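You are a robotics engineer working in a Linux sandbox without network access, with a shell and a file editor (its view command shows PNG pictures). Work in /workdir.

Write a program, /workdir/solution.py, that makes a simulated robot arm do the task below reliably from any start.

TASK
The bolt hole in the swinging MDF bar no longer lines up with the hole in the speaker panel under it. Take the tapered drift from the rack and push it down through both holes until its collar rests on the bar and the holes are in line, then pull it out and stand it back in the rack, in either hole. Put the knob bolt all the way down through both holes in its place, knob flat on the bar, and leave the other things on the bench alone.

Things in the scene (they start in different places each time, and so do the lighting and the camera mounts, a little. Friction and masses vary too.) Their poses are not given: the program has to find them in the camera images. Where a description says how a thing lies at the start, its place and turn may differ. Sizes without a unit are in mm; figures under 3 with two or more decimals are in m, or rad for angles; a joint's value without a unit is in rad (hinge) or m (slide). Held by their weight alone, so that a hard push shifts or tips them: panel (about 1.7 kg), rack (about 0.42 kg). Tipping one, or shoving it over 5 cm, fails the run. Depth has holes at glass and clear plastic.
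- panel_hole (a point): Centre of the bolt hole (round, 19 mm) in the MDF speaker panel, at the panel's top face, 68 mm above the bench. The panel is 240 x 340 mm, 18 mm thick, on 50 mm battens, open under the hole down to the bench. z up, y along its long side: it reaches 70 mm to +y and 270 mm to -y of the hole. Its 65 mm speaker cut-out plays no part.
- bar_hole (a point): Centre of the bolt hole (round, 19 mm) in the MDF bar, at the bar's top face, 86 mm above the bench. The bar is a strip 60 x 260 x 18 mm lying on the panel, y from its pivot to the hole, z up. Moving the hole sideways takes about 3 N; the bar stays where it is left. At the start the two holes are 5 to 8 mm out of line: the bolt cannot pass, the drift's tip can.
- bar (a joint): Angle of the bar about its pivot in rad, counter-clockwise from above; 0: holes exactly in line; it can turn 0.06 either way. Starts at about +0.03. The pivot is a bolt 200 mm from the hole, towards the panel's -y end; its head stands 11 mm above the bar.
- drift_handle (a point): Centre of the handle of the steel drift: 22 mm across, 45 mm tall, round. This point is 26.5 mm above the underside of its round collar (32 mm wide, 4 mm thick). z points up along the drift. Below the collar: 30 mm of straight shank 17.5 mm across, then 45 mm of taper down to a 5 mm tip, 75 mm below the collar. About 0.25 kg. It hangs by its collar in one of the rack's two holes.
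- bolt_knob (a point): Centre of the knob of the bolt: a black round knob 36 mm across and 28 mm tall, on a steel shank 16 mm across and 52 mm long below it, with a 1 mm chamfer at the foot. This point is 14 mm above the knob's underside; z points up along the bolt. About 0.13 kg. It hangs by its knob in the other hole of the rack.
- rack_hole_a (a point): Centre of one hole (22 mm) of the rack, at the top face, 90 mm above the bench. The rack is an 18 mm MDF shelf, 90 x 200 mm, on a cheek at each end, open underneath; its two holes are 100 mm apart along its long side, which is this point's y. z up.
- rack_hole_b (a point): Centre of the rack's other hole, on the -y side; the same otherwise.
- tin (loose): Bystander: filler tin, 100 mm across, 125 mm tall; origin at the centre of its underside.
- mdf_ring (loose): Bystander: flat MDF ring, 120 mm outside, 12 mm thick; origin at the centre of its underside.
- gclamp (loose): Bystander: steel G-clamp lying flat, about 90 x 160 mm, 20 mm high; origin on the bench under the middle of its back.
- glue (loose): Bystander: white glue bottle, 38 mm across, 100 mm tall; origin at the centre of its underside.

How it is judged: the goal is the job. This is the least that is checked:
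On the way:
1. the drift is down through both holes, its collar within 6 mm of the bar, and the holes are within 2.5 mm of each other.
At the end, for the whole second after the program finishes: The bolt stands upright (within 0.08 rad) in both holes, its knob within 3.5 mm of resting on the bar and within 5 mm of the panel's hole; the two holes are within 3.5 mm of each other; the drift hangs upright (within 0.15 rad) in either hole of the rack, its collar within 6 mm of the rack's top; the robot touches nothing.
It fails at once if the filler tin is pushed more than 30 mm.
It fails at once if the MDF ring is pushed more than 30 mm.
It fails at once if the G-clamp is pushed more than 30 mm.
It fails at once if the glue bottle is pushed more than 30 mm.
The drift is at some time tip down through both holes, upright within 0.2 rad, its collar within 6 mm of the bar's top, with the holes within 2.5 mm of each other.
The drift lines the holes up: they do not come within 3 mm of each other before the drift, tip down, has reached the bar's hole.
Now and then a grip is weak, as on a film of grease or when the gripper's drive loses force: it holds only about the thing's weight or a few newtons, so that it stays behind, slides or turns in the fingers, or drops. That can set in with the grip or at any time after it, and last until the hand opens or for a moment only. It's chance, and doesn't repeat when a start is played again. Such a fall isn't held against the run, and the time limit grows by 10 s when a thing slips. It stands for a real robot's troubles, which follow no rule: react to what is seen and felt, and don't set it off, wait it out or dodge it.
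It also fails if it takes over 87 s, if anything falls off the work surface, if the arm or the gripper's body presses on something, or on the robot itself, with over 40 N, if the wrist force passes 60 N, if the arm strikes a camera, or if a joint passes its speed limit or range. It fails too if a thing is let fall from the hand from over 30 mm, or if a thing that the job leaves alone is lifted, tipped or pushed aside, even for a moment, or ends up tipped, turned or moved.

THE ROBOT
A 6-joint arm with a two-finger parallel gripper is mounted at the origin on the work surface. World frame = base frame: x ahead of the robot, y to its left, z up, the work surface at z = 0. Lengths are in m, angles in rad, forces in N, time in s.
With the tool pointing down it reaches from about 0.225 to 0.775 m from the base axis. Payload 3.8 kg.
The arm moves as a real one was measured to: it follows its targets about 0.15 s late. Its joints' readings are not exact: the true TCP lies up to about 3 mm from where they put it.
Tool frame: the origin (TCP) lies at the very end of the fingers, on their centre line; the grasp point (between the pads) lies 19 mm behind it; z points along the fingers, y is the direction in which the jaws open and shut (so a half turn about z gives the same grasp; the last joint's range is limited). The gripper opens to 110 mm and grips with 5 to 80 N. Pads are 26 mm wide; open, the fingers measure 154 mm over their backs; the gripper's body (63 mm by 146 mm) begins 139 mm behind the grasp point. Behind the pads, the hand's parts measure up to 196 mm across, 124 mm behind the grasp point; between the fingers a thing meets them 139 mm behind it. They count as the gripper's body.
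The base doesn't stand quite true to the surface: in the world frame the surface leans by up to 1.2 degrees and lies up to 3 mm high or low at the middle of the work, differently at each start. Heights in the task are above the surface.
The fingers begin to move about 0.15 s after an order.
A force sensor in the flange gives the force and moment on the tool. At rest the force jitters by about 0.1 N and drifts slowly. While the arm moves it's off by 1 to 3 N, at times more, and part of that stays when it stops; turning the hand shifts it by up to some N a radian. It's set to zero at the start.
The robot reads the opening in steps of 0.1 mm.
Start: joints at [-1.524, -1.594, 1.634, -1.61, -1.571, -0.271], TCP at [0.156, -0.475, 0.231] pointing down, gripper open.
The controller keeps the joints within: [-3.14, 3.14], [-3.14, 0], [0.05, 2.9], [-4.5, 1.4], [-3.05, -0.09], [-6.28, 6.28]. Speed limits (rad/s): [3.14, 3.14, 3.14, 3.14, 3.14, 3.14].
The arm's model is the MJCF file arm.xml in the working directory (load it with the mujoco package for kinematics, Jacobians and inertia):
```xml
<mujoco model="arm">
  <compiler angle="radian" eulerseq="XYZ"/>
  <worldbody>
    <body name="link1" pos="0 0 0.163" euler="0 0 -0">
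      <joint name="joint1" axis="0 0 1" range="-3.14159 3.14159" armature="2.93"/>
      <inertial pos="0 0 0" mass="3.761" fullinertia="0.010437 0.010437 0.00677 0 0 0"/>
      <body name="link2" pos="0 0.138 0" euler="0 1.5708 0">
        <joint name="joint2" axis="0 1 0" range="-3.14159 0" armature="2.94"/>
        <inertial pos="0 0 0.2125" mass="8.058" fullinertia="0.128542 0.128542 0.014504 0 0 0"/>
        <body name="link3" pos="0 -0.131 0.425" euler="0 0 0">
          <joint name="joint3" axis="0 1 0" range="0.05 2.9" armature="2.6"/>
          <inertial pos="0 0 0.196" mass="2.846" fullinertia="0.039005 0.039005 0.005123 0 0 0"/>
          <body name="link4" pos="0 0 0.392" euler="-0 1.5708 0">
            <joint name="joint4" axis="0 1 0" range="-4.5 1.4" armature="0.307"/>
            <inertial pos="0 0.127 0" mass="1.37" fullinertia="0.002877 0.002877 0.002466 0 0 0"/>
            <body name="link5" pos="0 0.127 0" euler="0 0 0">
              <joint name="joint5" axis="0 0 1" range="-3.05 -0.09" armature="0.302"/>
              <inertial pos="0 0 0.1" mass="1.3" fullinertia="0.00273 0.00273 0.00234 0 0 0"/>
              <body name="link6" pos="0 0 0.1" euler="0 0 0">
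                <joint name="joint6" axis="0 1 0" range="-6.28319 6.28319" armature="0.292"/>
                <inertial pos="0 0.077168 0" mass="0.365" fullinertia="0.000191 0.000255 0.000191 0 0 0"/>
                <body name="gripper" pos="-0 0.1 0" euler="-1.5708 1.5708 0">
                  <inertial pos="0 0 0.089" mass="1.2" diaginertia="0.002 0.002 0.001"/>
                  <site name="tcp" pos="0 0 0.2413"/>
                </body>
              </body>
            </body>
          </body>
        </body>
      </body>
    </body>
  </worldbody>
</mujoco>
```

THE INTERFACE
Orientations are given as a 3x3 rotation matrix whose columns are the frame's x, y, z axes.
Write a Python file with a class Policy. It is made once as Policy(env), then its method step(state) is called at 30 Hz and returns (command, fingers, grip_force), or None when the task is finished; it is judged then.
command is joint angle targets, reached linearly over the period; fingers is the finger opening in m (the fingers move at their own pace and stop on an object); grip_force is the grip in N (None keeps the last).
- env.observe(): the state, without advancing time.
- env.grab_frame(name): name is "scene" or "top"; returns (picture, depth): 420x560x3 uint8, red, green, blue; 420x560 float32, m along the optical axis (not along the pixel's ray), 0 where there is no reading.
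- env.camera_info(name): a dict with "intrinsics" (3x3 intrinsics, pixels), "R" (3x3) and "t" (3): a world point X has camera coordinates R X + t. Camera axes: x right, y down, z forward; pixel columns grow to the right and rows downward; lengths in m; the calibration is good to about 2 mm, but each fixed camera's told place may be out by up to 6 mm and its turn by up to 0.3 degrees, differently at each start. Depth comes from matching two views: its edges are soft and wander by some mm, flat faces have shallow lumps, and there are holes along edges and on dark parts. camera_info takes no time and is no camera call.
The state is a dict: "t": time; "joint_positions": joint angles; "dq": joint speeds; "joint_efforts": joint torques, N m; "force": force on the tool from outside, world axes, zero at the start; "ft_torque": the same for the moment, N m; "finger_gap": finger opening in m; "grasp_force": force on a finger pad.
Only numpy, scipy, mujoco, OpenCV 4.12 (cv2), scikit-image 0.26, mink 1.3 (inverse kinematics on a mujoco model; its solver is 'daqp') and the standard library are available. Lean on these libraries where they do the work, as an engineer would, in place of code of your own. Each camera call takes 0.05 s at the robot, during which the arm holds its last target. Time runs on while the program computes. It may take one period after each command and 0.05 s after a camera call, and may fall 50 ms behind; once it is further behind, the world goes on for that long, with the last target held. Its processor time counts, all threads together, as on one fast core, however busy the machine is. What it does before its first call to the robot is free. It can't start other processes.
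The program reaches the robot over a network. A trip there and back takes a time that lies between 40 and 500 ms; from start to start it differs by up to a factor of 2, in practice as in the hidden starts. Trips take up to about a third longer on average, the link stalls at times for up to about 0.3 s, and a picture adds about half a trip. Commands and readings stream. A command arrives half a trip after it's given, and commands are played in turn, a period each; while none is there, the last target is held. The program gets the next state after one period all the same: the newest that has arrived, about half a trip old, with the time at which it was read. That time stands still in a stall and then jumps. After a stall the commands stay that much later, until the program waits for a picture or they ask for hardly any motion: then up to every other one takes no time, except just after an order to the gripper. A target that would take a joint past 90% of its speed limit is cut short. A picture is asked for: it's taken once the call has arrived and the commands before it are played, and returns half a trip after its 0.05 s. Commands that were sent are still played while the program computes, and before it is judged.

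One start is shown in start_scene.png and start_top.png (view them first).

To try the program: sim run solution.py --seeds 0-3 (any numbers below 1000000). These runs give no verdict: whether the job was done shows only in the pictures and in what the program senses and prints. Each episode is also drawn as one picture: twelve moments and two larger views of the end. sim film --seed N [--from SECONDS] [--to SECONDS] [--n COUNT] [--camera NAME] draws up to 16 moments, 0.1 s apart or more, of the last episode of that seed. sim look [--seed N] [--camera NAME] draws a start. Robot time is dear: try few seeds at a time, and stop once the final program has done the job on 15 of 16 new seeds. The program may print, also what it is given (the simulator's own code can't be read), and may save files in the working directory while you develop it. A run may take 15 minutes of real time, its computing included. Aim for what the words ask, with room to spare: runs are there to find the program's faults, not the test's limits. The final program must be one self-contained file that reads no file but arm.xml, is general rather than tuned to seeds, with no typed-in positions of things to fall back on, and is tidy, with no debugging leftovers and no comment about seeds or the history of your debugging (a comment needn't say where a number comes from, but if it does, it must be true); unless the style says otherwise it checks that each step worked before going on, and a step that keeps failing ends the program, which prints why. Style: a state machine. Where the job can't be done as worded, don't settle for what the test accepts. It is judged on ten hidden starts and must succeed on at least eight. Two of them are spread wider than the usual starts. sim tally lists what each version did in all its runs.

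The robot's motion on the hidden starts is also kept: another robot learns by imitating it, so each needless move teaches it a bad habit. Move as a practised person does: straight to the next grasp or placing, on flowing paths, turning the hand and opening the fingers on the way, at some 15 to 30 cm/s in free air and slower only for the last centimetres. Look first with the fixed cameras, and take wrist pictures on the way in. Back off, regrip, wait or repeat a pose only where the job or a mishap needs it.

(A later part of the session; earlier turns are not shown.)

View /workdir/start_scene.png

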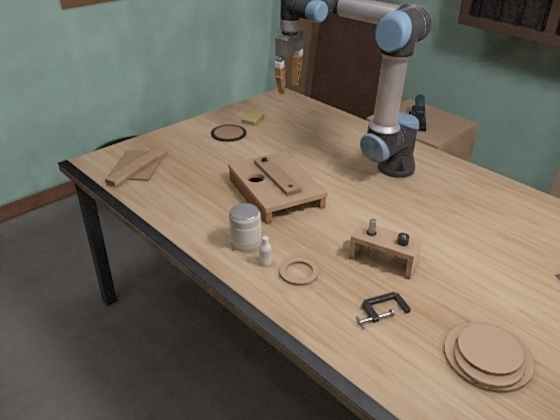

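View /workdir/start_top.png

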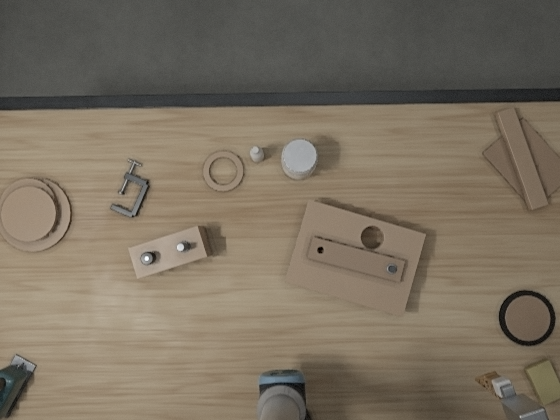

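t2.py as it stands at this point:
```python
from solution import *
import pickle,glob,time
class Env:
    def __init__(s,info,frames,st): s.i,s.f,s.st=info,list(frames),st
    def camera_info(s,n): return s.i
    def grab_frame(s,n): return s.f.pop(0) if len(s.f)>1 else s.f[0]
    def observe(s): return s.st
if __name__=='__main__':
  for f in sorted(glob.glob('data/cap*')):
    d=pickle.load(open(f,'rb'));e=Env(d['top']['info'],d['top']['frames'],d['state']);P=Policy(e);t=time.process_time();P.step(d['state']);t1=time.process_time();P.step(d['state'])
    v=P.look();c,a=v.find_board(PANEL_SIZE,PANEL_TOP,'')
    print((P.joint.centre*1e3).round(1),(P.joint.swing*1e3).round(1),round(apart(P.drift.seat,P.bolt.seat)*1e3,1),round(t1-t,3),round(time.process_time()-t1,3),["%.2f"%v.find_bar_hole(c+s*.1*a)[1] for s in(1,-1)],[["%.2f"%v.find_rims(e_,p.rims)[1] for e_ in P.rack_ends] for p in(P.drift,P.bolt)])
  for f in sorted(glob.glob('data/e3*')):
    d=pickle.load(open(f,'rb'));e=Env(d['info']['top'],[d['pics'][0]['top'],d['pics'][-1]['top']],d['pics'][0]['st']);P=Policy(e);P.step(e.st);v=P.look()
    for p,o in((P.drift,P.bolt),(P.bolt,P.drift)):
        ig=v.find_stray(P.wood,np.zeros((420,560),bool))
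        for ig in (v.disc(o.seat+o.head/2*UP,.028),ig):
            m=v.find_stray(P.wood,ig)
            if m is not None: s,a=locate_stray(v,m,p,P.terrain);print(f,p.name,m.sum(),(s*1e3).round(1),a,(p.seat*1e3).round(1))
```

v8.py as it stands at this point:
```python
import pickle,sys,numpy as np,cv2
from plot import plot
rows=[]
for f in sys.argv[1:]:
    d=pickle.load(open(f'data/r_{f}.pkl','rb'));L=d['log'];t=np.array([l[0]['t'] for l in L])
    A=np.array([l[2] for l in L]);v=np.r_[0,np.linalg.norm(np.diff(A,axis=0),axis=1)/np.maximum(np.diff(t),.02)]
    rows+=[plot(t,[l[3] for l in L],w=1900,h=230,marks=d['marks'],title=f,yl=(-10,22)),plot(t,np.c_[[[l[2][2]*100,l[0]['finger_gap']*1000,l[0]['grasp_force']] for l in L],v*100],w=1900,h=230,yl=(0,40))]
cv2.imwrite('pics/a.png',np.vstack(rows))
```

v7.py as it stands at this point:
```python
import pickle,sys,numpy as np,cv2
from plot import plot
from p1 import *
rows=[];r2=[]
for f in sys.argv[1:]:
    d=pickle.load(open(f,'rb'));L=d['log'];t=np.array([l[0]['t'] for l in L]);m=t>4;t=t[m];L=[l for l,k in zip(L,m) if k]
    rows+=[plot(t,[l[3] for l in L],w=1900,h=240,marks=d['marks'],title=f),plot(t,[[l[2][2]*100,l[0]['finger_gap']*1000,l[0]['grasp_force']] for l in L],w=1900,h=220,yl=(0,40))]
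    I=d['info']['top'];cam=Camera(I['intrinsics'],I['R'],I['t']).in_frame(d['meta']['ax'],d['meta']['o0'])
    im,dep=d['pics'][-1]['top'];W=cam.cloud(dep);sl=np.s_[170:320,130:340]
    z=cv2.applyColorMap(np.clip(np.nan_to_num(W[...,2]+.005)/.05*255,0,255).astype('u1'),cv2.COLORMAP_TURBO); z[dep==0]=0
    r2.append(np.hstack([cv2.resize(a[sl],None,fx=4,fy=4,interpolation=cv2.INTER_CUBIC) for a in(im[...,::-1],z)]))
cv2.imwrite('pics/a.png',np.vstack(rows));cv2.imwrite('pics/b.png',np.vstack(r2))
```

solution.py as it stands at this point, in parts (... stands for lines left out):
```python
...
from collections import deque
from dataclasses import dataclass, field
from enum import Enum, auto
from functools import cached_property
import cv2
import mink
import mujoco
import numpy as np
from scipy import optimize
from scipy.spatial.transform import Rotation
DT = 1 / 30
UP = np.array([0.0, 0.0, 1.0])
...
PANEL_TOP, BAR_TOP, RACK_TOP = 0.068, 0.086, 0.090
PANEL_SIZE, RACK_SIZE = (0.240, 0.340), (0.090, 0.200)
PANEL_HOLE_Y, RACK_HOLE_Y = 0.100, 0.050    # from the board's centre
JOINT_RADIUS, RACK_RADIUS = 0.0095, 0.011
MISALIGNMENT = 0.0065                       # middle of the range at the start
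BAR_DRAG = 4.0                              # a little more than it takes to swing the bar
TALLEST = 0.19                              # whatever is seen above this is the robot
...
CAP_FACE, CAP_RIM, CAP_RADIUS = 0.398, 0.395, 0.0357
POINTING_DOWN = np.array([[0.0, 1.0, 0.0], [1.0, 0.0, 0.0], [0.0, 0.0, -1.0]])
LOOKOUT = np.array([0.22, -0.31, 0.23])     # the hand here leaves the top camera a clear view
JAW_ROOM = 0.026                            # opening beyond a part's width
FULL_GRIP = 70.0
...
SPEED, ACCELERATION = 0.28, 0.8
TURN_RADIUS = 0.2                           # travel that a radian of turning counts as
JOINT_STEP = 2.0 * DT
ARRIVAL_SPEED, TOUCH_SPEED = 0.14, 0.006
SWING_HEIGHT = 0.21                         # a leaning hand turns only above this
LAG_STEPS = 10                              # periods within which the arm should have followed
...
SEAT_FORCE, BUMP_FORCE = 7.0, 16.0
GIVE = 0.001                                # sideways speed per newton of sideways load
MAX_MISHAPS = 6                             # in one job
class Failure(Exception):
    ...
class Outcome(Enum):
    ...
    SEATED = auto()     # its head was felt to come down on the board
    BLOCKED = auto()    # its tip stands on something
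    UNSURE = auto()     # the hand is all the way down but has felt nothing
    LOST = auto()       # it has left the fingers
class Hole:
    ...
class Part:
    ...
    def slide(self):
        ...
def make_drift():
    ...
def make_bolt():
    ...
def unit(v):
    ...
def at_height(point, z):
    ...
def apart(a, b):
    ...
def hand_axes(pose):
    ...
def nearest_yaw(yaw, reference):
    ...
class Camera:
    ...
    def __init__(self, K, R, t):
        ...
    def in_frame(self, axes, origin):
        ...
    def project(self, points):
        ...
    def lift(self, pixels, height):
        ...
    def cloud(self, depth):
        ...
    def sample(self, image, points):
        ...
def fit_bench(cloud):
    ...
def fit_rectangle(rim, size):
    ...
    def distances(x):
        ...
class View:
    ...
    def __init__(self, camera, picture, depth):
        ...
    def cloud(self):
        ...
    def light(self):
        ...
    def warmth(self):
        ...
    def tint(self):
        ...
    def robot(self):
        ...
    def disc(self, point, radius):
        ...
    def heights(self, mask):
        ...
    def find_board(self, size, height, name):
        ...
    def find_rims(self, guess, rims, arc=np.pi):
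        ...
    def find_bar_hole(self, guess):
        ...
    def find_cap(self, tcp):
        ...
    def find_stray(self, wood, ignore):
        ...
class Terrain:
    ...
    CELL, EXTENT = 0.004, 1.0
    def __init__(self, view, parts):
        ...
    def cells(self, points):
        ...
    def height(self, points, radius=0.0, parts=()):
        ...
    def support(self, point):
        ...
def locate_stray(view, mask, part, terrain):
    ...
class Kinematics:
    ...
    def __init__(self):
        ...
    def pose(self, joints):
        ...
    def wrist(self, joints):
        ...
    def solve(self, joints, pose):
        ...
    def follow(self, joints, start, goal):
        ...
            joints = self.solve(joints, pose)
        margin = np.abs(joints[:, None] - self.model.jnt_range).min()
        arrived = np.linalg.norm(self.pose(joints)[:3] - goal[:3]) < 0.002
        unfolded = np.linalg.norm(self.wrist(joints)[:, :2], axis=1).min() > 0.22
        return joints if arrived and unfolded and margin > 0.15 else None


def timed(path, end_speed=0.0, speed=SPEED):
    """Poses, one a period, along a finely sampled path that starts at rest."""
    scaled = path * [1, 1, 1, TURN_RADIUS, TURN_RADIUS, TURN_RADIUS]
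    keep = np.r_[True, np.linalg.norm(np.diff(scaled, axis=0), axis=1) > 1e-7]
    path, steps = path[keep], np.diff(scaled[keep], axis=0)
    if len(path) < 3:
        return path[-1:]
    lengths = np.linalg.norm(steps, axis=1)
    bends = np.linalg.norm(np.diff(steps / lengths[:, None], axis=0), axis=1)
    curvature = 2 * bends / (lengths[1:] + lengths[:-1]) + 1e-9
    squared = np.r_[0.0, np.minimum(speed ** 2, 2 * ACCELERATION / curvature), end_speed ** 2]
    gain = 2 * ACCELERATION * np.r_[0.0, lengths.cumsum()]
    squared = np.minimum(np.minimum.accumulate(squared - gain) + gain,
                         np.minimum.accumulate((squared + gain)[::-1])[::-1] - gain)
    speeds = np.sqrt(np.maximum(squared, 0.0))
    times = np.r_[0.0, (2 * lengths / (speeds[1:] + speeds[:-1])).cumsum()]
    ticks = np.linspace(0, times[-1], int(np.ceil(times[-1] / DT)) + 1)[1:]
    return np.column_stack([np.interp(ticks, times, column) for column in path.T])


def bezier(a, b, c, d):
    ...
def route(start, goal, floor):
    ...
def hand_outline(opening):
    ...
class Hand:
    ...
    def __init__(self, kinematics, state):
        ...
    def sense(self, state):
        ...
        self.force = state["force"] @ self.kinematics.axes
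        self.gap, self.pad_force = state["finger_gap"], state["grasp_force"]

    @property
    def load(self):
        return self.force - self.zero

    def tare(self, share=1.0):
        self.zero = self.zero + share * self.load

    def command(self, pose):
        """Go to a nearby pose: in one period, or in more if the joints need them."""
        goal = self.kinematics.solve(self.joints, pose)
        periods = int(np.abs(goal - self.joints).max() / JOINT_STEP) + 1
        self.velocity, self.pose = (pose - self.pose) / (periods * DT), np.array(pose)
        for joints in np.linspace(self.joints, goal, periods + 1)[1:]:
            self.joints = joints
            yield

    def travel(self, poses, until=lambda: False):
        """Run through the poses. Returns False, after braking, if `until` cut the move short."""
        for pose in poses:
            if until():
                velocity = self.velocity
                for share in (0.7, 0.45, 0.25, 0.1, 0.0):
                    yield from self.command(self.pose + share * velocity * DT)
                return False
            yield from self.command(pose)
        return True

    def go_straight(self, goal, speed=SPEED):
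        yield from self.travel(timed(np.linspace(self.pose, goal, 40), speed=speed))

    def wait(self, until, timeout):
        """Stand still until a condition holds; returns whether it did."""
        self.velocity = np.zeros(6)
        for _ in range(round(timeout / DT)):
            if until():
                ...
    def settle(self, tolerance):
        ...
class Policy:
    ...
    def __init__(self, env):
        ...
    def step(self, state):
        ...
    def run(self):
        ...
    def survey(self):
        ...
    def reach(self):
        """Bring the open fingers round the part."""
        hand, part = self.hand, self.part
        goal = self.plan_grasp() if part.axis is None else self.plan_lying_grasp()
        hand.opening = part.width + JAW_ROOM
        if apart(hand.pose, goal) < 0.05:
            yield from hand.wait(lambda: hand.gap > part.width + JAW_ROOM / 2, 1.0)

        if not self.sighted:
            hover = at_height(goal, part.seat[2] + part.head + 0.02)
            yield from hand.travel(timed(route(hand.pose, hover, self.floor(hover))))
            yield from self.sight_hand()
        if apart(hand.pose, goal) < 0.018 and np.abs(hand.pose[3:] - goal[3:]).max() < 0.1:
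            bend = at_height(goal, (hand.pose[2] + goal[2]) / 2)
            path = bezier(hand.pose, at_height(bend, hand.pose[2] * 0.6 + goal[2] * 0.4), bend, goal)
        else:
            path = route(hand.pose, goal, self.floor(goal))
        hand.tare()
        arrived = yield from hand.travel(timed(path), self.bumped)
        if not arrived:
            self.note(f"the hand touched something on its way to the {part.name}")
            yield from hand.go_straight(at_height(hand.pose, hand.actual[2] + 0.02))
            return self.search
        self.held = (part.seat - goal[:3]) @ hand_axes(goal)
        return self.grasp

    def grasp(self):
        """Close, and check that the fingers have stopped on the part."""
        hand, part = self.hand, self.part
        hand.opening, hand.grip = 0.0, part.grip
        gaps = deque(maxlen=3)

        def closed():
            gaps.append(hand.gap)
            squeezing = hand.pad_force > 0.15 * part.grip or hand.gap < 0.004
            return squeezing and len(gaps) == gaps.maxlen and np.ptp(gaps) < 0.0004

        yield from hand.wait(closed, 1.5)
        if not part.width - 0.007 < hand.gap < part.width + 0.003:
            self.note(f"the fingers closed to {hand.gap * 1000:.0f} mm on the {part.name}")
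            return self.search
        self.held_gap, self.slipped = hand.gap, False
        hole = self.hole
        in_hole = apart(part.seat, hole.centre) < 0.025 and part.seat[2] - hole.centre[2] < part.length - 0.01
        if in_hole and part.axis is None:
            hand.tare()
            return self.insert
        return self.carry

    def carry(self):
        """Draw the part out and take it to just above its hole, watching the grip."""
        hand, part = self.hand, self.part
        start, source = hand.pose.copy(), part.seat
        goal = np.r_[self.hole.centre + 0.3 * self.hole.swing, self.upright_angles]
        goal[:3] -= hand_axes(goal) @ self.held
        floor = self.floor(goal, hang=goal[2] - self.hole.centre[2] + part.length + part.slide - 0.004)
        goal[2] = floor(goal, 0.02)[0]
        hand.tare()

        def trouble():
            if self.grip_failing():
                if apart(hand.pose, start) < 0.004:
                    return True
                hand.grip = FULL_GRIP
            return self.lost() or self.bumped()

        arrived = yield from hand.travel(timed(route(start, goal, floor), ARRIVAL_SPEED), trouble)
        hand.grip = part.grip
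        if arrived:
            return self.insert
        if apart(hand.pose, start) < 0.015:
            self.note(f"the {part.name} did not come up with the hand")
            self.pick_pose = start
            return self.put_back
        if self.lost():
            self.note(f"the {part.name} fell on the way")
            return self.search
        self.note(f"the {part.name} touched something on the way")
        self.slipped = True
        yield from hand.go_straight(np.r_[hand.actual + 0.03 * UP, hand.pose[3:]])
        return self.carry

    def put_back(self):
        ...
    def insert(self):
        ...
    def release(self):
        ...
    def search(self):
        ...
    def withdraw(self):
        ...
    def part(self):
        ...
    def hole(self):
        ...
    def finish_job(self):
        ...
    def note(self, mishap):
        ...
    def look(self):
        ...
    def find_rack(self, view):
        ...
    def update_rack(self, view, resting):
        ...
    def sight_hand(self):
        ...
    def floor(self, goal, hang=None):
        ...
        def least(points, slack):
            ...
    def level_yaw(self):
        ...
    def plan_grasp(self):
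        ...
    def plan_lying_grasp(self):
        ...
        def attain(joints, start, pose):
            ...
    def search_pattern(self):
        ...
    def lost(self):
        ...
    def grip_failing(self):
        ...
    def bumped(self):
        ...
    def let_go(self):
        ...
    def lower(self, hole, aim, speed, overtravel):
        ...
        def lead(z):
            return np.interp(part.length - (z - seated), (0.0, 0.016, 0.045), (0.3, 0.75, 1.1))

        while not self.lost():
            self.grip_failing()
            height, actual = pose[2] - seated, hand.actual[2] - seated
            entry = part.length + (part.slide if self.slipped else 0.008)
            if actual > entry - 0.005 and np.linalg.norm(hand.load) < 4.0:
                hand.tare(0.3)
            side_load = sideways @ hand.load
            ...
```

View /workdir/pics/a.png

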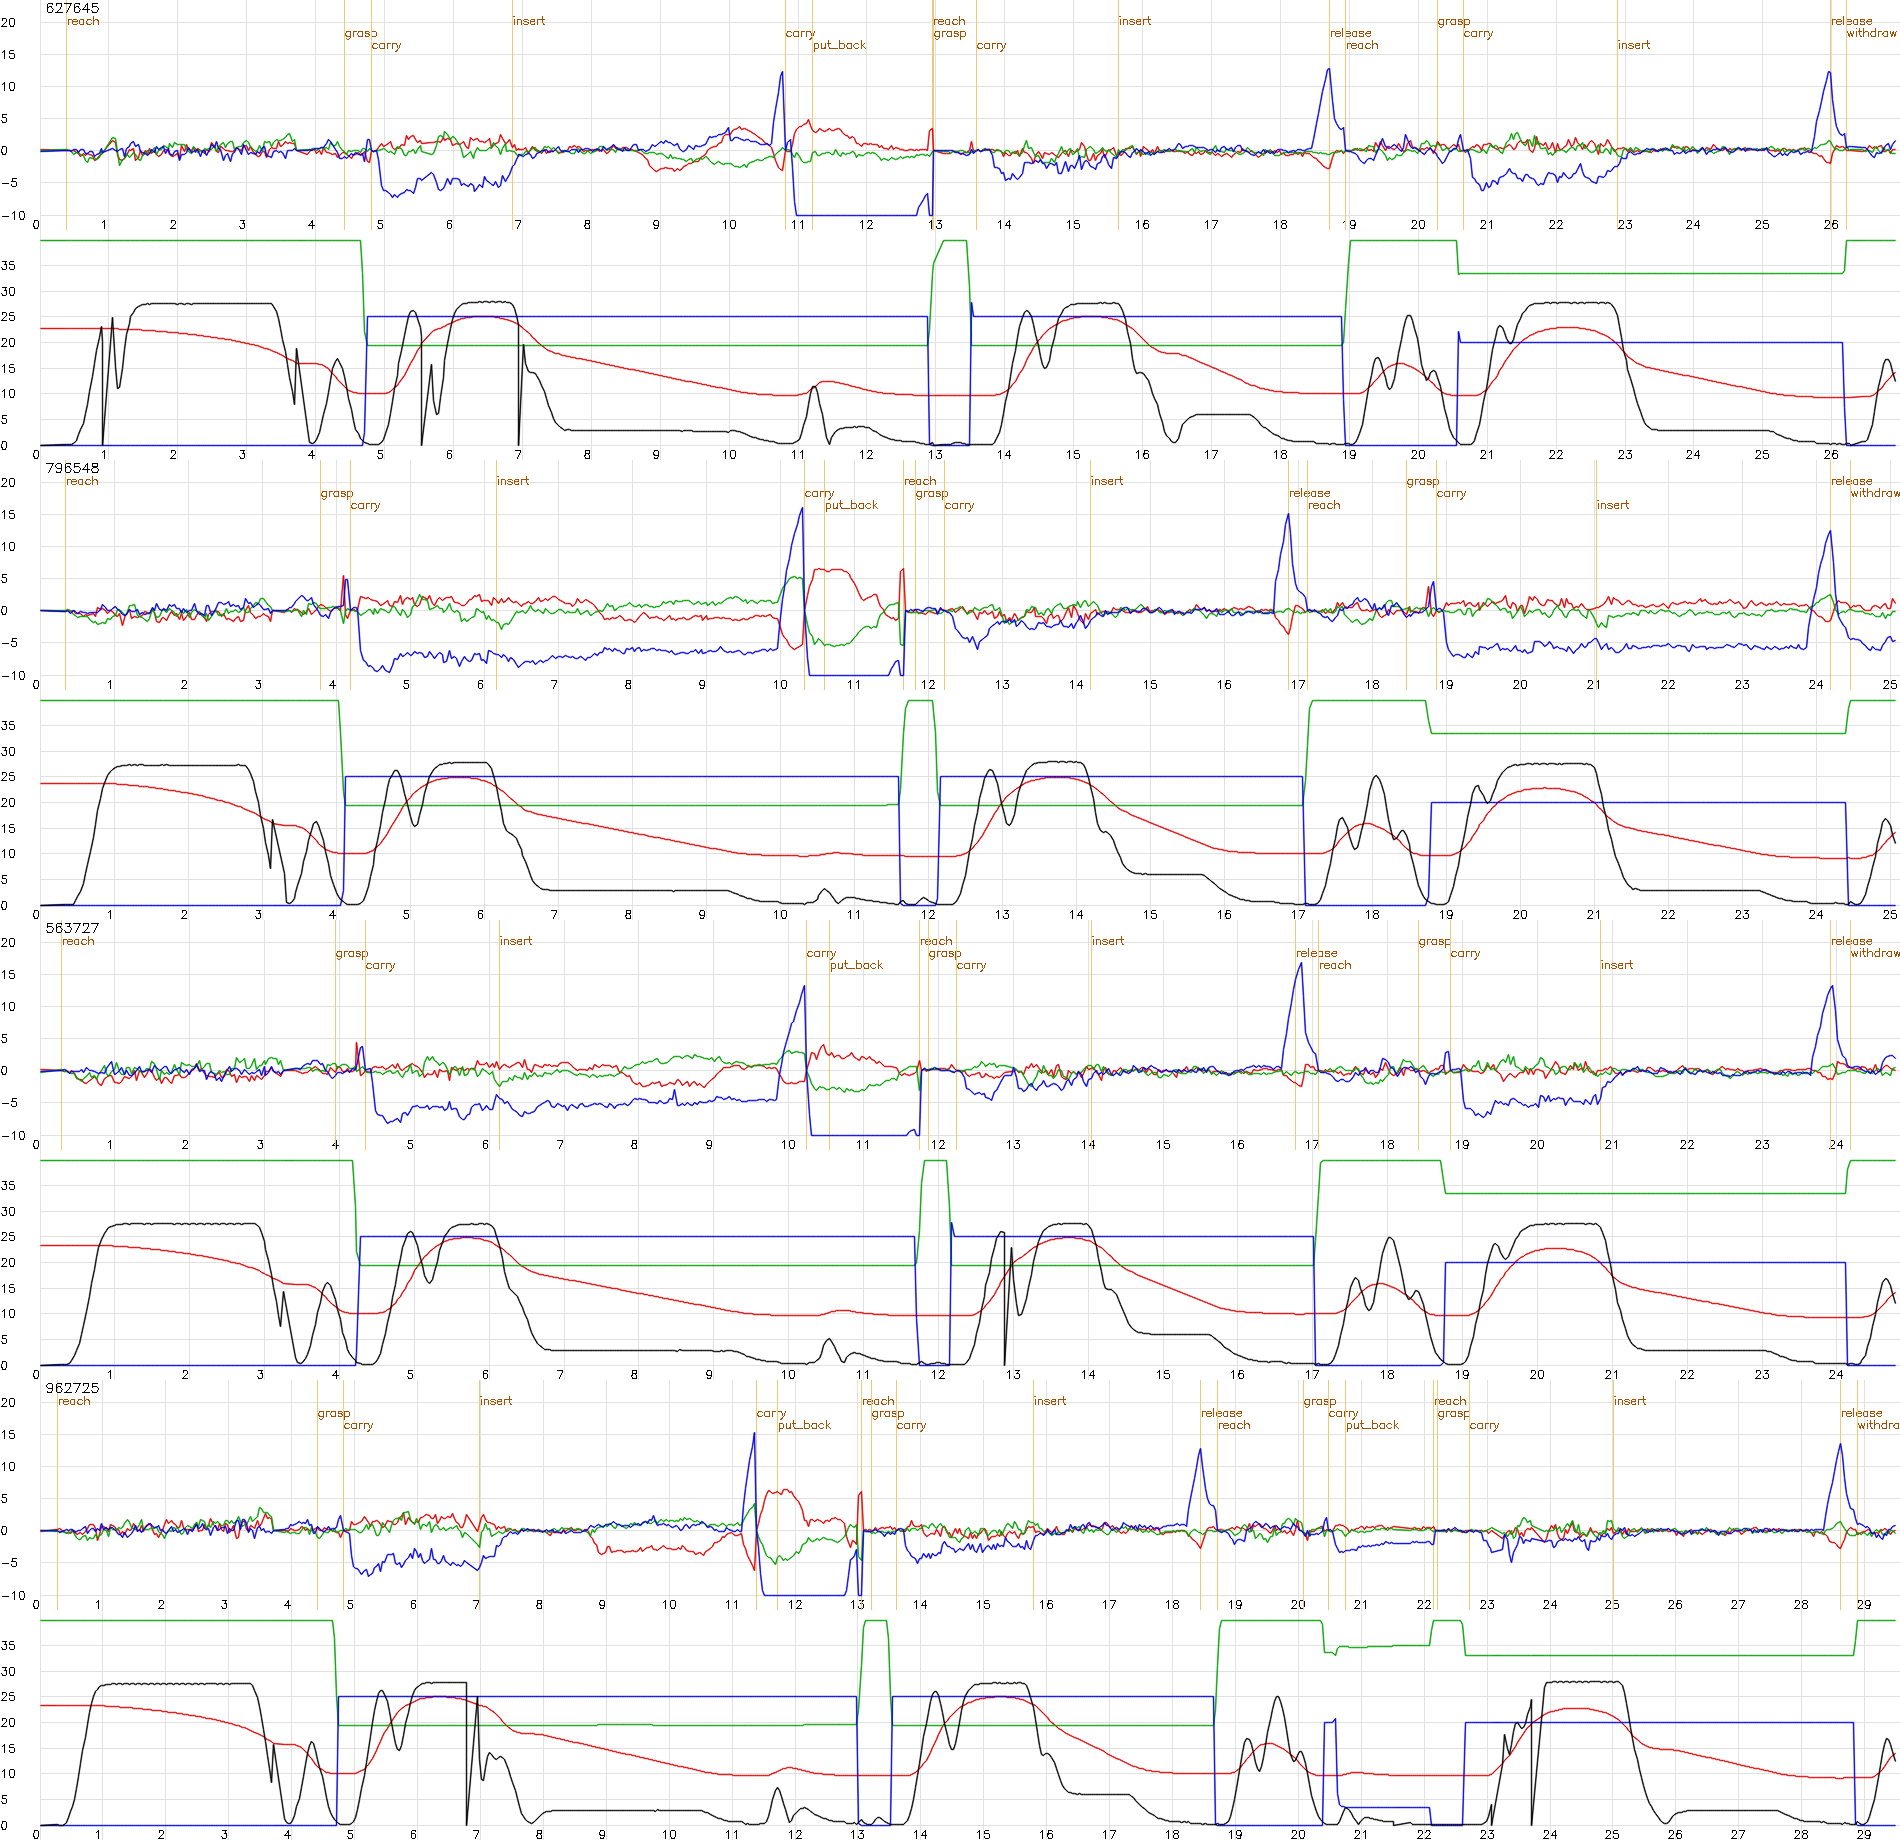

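```bash
cd /workdir; cat > ed.py <<'E'
s=open('solution.py').read()
def rep(a,b):
    global s
    assert s.count(a)==1,(s.count(a),a)
    s=s.replace(a,b)
def save(): open('solution.py','w').write(s)
E
python - <<'E'
from ed import *
rep('''    def tare(self, share=1.0):
        self.zero = self.zero + share * self.load
''','''    def track_zero(self, share):
        """In free air, follow the force sensor's wandering zero."""
        if np.linalg.norm(self.load) < SEAT_FORCE:
            self.zero = self.zero + share * self.load
''')
rep('''    def travel(self, poses, until=lambda: False):
        """Run through the poses. Returns False, after braking, if `until` cut the move short."""
        for pose in poses:
''','''    def travel(self, poses, until=lambda: False):
        """Move through free air. Returns False, after braking, if `until` cut the move short."""
        for pose in poses:
            self.track_zero(0.1)
''')
rep('''    def go_straight(self, goal, speed=SPEED):
        yield from self.travel(timed(np.linspace(self.pose, goal, 40), speed=speed))
''','''    def go_straight(self, goal):
        for pose in timed(np.linspace(self.pose, goal, 40)):
            yield from self.command(pose)
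''')
rep("def timed(path, end_speed=0.0, speed=SPEED):","def timed(path, end_speed=0.0):")
rep("np.minimum(speed ** 2, 2 * ACC","np.minimum(SPEED ** 2, 2 * ACC")
rep("        hand.tare()\n        arrived = yield from hand.travel(timed(path)","        arrived = yield from hand.travel(timed(path)")
rep('''        if in_hole and part.axis is None:
            hand.tare()
            return self.insert
        return self.carry
''','''        return self.insert if in_hole and part.axis is None else self.carry
''')
rep("        goal[2] = floor(goal, 0.02)[0]\n        hand.tare()\n","        goal[2] = floor(goal, 0.02)[0]\n")
rep("start, source = hand.pose.copy(), part.seat","start = hand.pose.copy()")
rep('''            if actual > entry - 0.005 and np.linalg.norm(hand.load) < 4.0:
                hand.tare(0.3)
''','''            if actual > entry - 0.005:
                hand.track_zero(0.25)
''')
save()
E
cat > inj.py <<'E'


_Log = Policy
class Policy(_Log):
    n = 0; since = None; done = False
    def inject(s, out):
        q, gap, grip = out
        if MODE[0] == 'drop' and not s.done and s.cur == 'carry' and len(s.jobs) == MODE[1]:
            if s.since is None and apart(s.hand.pose, s.part.seat) > MODE[2] * apart(s.hole.centre, s.part.seat): s.since = s.t
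            if s.since is not None:
                if s.t - s.since < .2: return q, s.part.width + .012, grip
                s.done = True
        return out
    def plan_grasp(s):
        g = super().plan_grasp()
        if MODE[0] == 'miss' and s.part is s.bolt and not s.done: s.done = True; s.joint.centre = s.joint.centre + [0.001, -0.0042, 0]
        if MODE[0] == 'miss' and s.part is s.drift and s.n == 0: s.n = 1; s.joint.centre = s.joint.centre + [0, 0.0105, 0]
        return g
    def grasp(s):
        if MODE[0] == 'slide' and s.n in (0, 2) or MODE[0] == 'slide' and s.part is s.bolt and not s.done:
            s.done = s.part is s.bolt
            yield from s.hand.go_straight(at_height(s.hand.pose, s.hand.pose[2] + (.022 if s.part is s.drift else .012)))
        s.n += 1
        return (yield from super().grasp())
E
cat > mk.sh <<'E'
(cat solution.py dev_tail.py; echo "MODE = $2"; cat inj.py) > $1
E
sh mk.sh d1.py "('drop',3,.35)"; sh mk.sh d2.py "('miss',)";  sh mk.sh d3.py "('slide',)"; sim run d1.py --seeds 14-15; sim run d2.py --seeds 16; sim run d3.py --seeds 17
```

```text
seed 14: ran (34.03 s, 0.3 s of it while the program computed)
  peaks (forces smoothed over 0.04 s; joint_speed as a share of its limit): {'wrist_N': 18.22, 'joint_speed': 0.27}
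  printed:
      joint [573.4 -90.4  86. ] [ 6.3  1.6 -0. ] drift [454.6 128.7  90. ] bolt [457.2 228.6  90. ]
    Recovering: the drift fell on the way.
      8.3 search->reach drift [555.4 -25.6  67.2] None bolt [457.5 228.3  90. ] None slipped True
    Recovering: the drift's tip missed the hole.
      17.4 insert->carry drift [555.4 -25.6  67.2] None bolt [457.5 228.3  90. ] None slipped True
    Recovering: the drift's tip missed the hole.
    Stopped in 'insert': the drift will not go into the rack.
    /workdir/data/r_20908.pkl
seed 15: ran (56.89 s, 0.37 s of it while the program computed)
  peaks (forces smoothed over 0.04 s; joint_speed as a share of its limit): {'wrist_N': 32.04, 'joint_speed': 0.54}
  printed:
      joint [426.4 -47.7  86. ] [ 6.2 -2.   0. ] drift [491.6 180.1  90. ] bolt [494.5 279.2  90. ]
    Recovering: the drift fell on the way.
      9.1 search->reach drift [407.6 104.2  15.8] [-0.73000454  0.66008347  0.177153  ] bolt [493.9 279.5  90. ] None slipped True
    Recovering: the drift did not come up with the hand.
      19.3 put_back->search drift [407.6 104.2  15.8] [-0.73000454  0.66008347  0.177153  ] bolt [493.9 279.5  90. ] None slipped True
      22.7 search->reach drift [408.2 104.9  15.8] [-0.72136802  0.66951101  0.177153  ] bolt [494.2 279.5  90. ] None slipped True
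      32.5 insert->release drift [491.4 179.9  90. ] None bolt [494.2 279.5  90. ] None slipped False
      41.8 insert->carry drift [434.2 -51.8  86.3] None bolt [494.2 279.5  90. ] None slipped False
    Recovering: the drift did not come up with the hand.
      42.4 put_back->reach drift [434.2 -51.8  86.3] None bolt [494.2 279.5  90. ] None slipped False
      47.4 insert->release drift [492.1 180.1  89.5] None bolt [494.2 279.5  90. ] None slipped False
      54.5 insert->release drift [492.1 180.1  89.5] None bolt [434.6 -52.   86.4] None slipped False
    Done: the bolt is in the joint and the drift is in the rack.
    /workdir/data/r_445725.pkl
seed 14 drawn, picture: /workdir/pics/film_24_14.png
seed 15 drawn, picture: /workdir/pics/film_24_15.png
2 run
seed 16: ran (31.86 s)
  peaks (forces smoothed over 0.04 s; joint_speed as a share of its limit): {'wrist_N': 18.33, 'joint_speed': 0.38}
  printed:
      joint [ 546.3 -251.5   86. ] [ 6.5 -0.7  0. ] drift [368.7 254.9  90. ] bolt [396.8 349.7  90. ]
    Recovering: the drift's tip missed the hole.
      15.7 insert->carry drift [ 554.6 -251.1   84.4] None bolt [396.8 349.7  90. ] None slipped False
      21.1 insert->release drift [369.1 255.   90.1] None bolt [396.8 349.7  90. ] None slipped False
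      29.6 insert->release drift [369.1 255.   90.1] None bolt [ 555.2 -254.8   84. ] None slipped False
    Done: the bolt is in the joint and the drift is in the rack.
    /workdir/data/r_949315.pkl
seed 16 drawn, picture: /workdir/pics/film_25_16.png
1 run
seed 17: ran (31.52 s)
  peaks (forces smoothed over 0.04 s; joint_speed as a share of its limit): {'wrist_N': 24.7, 'joint_speed': 0.28}
  printed:
      joint [ 455.  -189.1   86. ] [ 6.5 -0.6  0. ] drift [557.7 184.6  90. ] bolt [544.  282.6  90. ]
      10.2 insert->release drift [ 462.9 -189.9   86. ] None bolt [544.  282.6  90. ] None slipped False
      16.4 insert->release drift [558.  185.2  89.5] None bolt [544.  282.6  90. ] None slipped False
    Recovering: the bolt's tip missed the hole.
      29.2 insert->release drift [558.  185.2  89.5] None bolt [ 463.4 -189.9   86. ] None slipped False
    Done: the bolt is in the joint and the drift is in the rack.
    /workdir/data/r_682417.pkl
seed 17 drawn, picture: /workdir/pics/film_26_17.png
1 run
```

```bash
cd /workdir; python v8.py 20908 445725 949315 682417; sim film --seed 14 --from 4.5 --to 20 --n 12
```

View /workdir/pics/a.png

View /workdir/pics/film_24_15.png

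```text
picture: /workdir/pics/part_0_14.png
```

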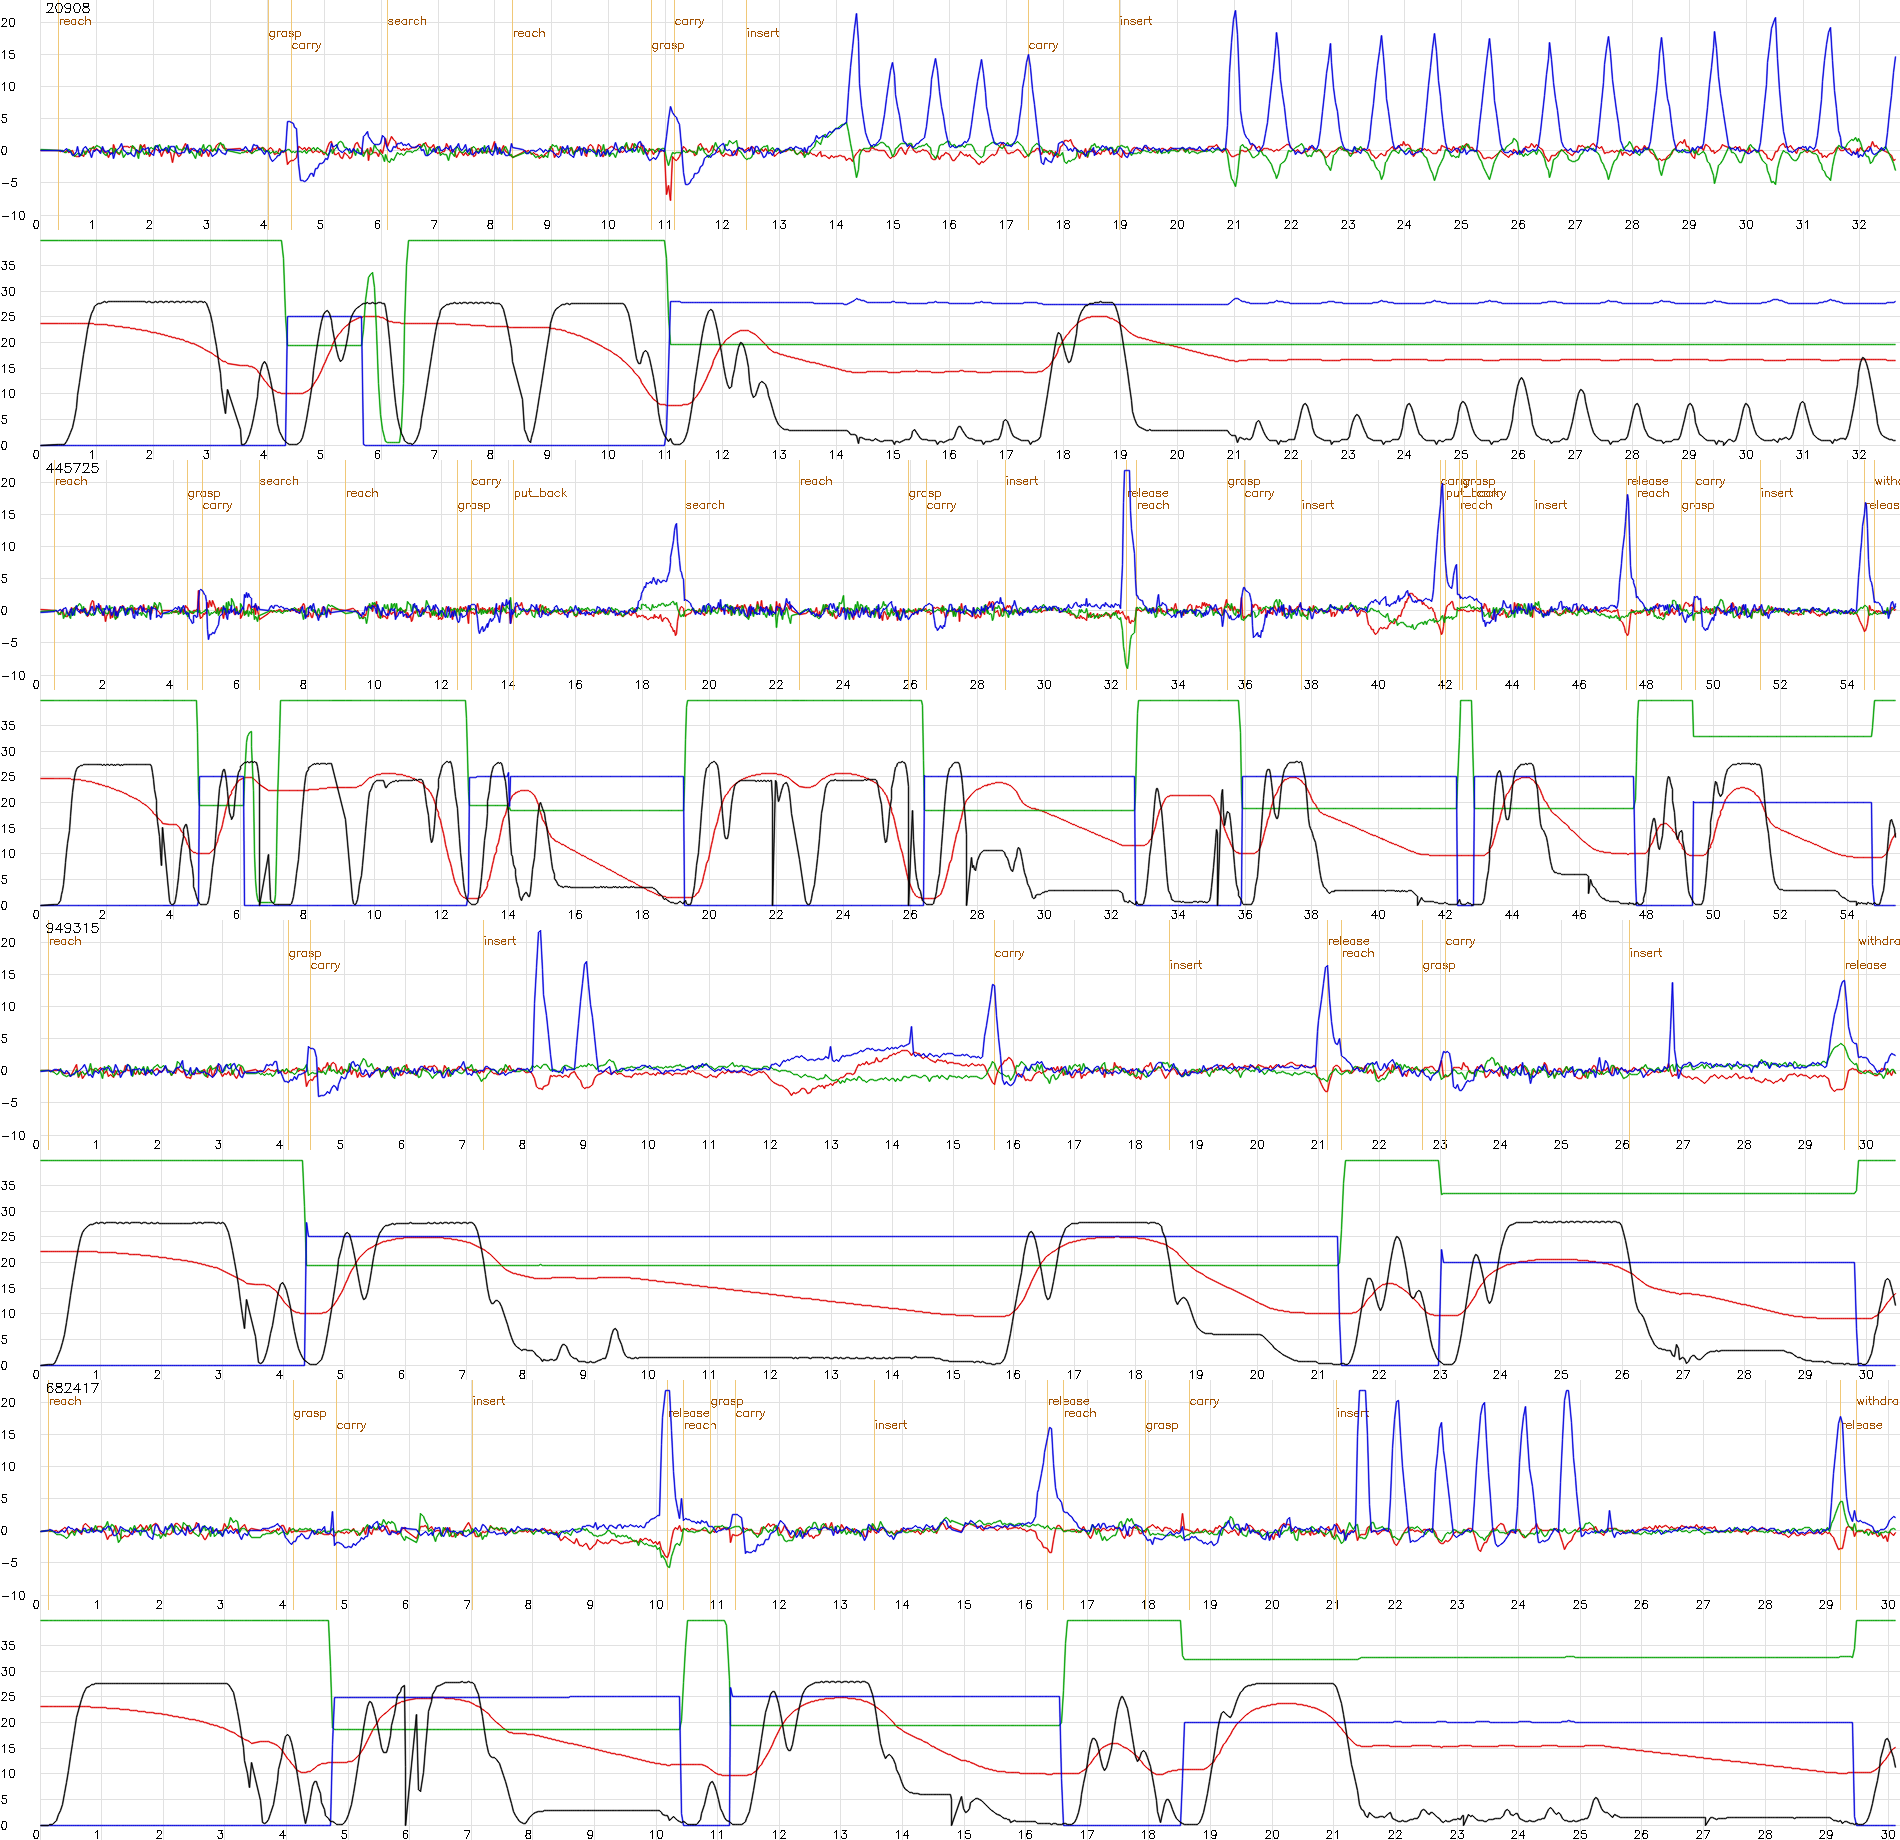

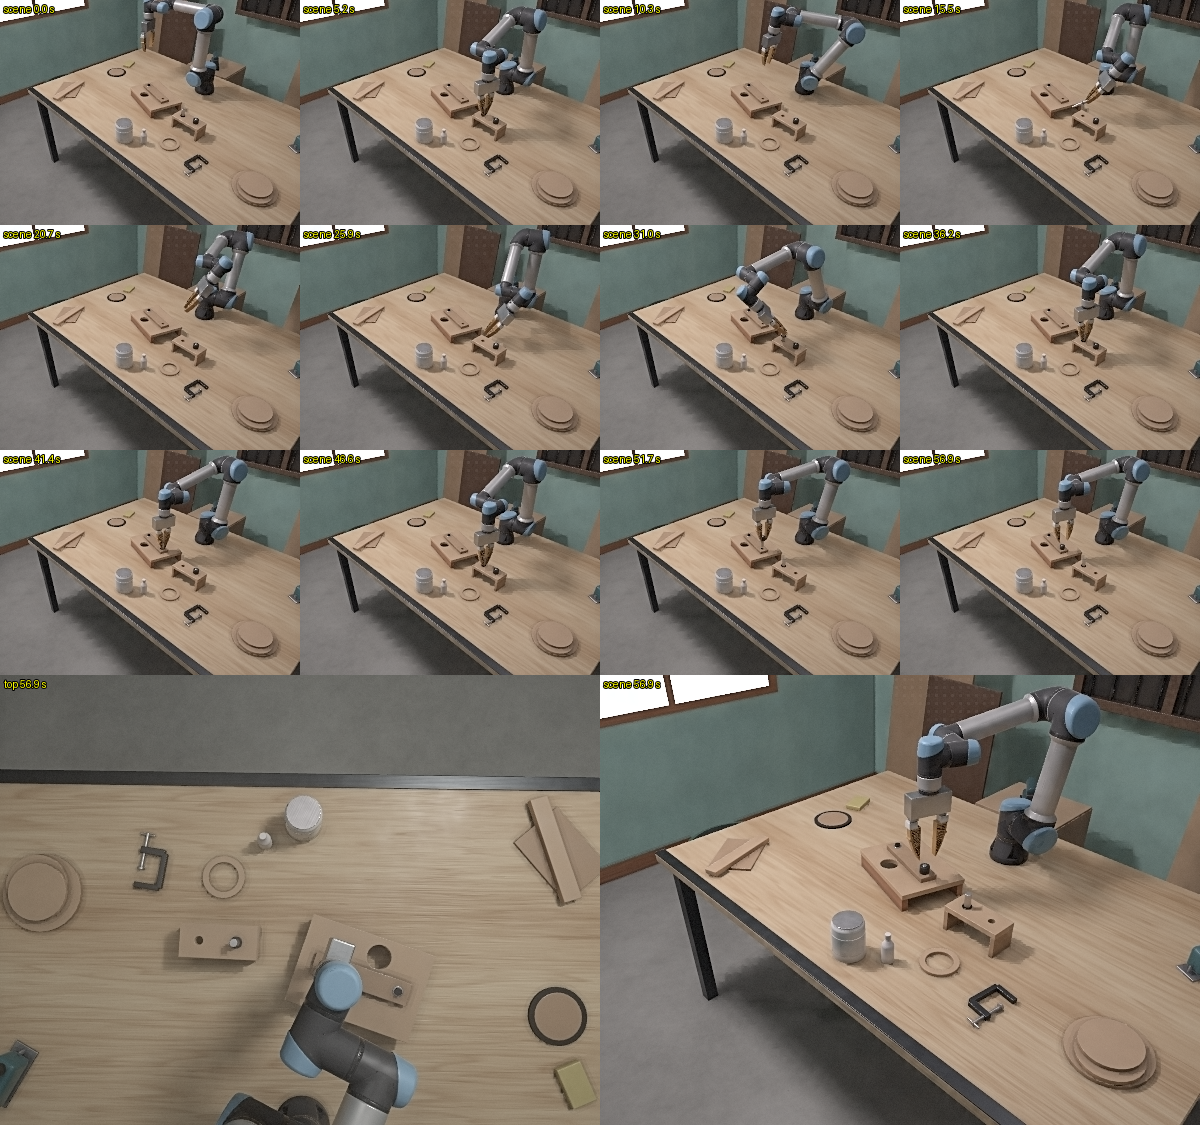

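View /workdir/pics/part_0_14.png

```bash
cd /workdir; cat > t4.py <<'E'
from t2 import *
import sys
st=pickle.load(open('data/cap0.pkl','rb'))['state']
rows=[]
for a in sys.argv[1:]:
    f,k,name=a.split(':')
    d=pickle.load(open(f'data/r_{f}.pkl','rb'));e=Env(d['info'],[d['pics'][0][1],d['pics'][int(k)][1]],st);P=Policy(e);P.step(st);v=P.look()
    p,o=(P.drift,P.bolt) if name=='d' else (P.bolt,P.drift)
    m=v.find_stray(P.wood,v.disc(o.seat+o.head/2*UP,.03));s,ax=locate_stray(v,m,p,P.terrain)
    print(a,len(d['pics']),m.sum(),(s*1e3).round(1),ax,None if ax is None else np.degrees(np.arcsin(ax[2])))
    c=np.argwhere(m).mean(0).astype(int);sl=np.s_[c[0]-30:c[0]+30,c[1]-30:c[1]+30]
    z=cv2.applyColorMap(np.clip(np.nan_to_num(v.cloud[...,2]+.005)/.14*255,0,255).astype('u1'),cv2.COLORMAP_TURBO); z[v.depth==0]=0
    ims=[cv2.resize(x[sl],None,fx=7,fy=7,interpolation=0) for x in(d['pics'][int(k)][1][0][...,::-1],z,(m*255).astype('u1')[...,None].repeat(3,2))]
    ax=UP if ax is None else ax
    for im in ims:
      for q in(s,s+ax*p.head,s-ax*p.length): cv2.circle(im,tuple(((P.camera.project(q)-c[::-1]+30.5)*7).astype(int)),3,(255,0,255),-1)
    rows.append(np.hstack(ims))
cv2.imwrite('pics/b.png',np.vstack(rows))
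E
python t4.py 20908:2:d 445725:2:d
```

View /workdir/pics/b.png

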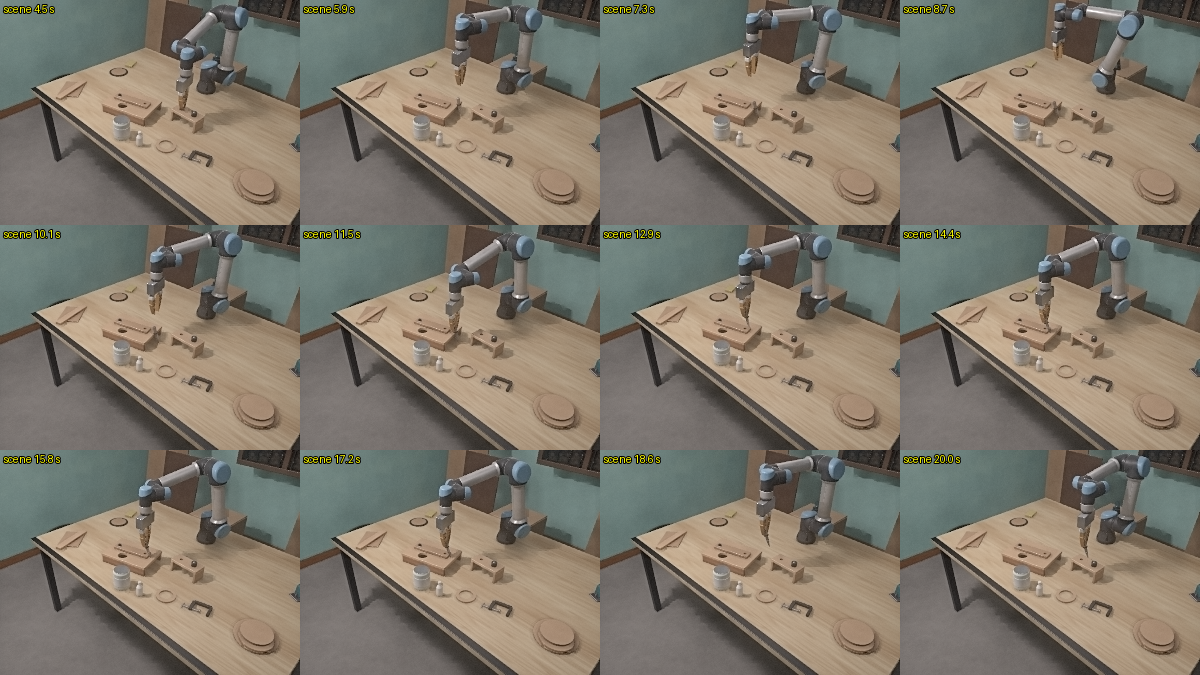

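```text
20908:2:d 3 168 [555.4 -25.6  67.2] None None
445725:2:d 6 241 [407.6 104.2  15.8] [-0.73000999  0.66007744  0.177153  ] 10.203973721731684
```

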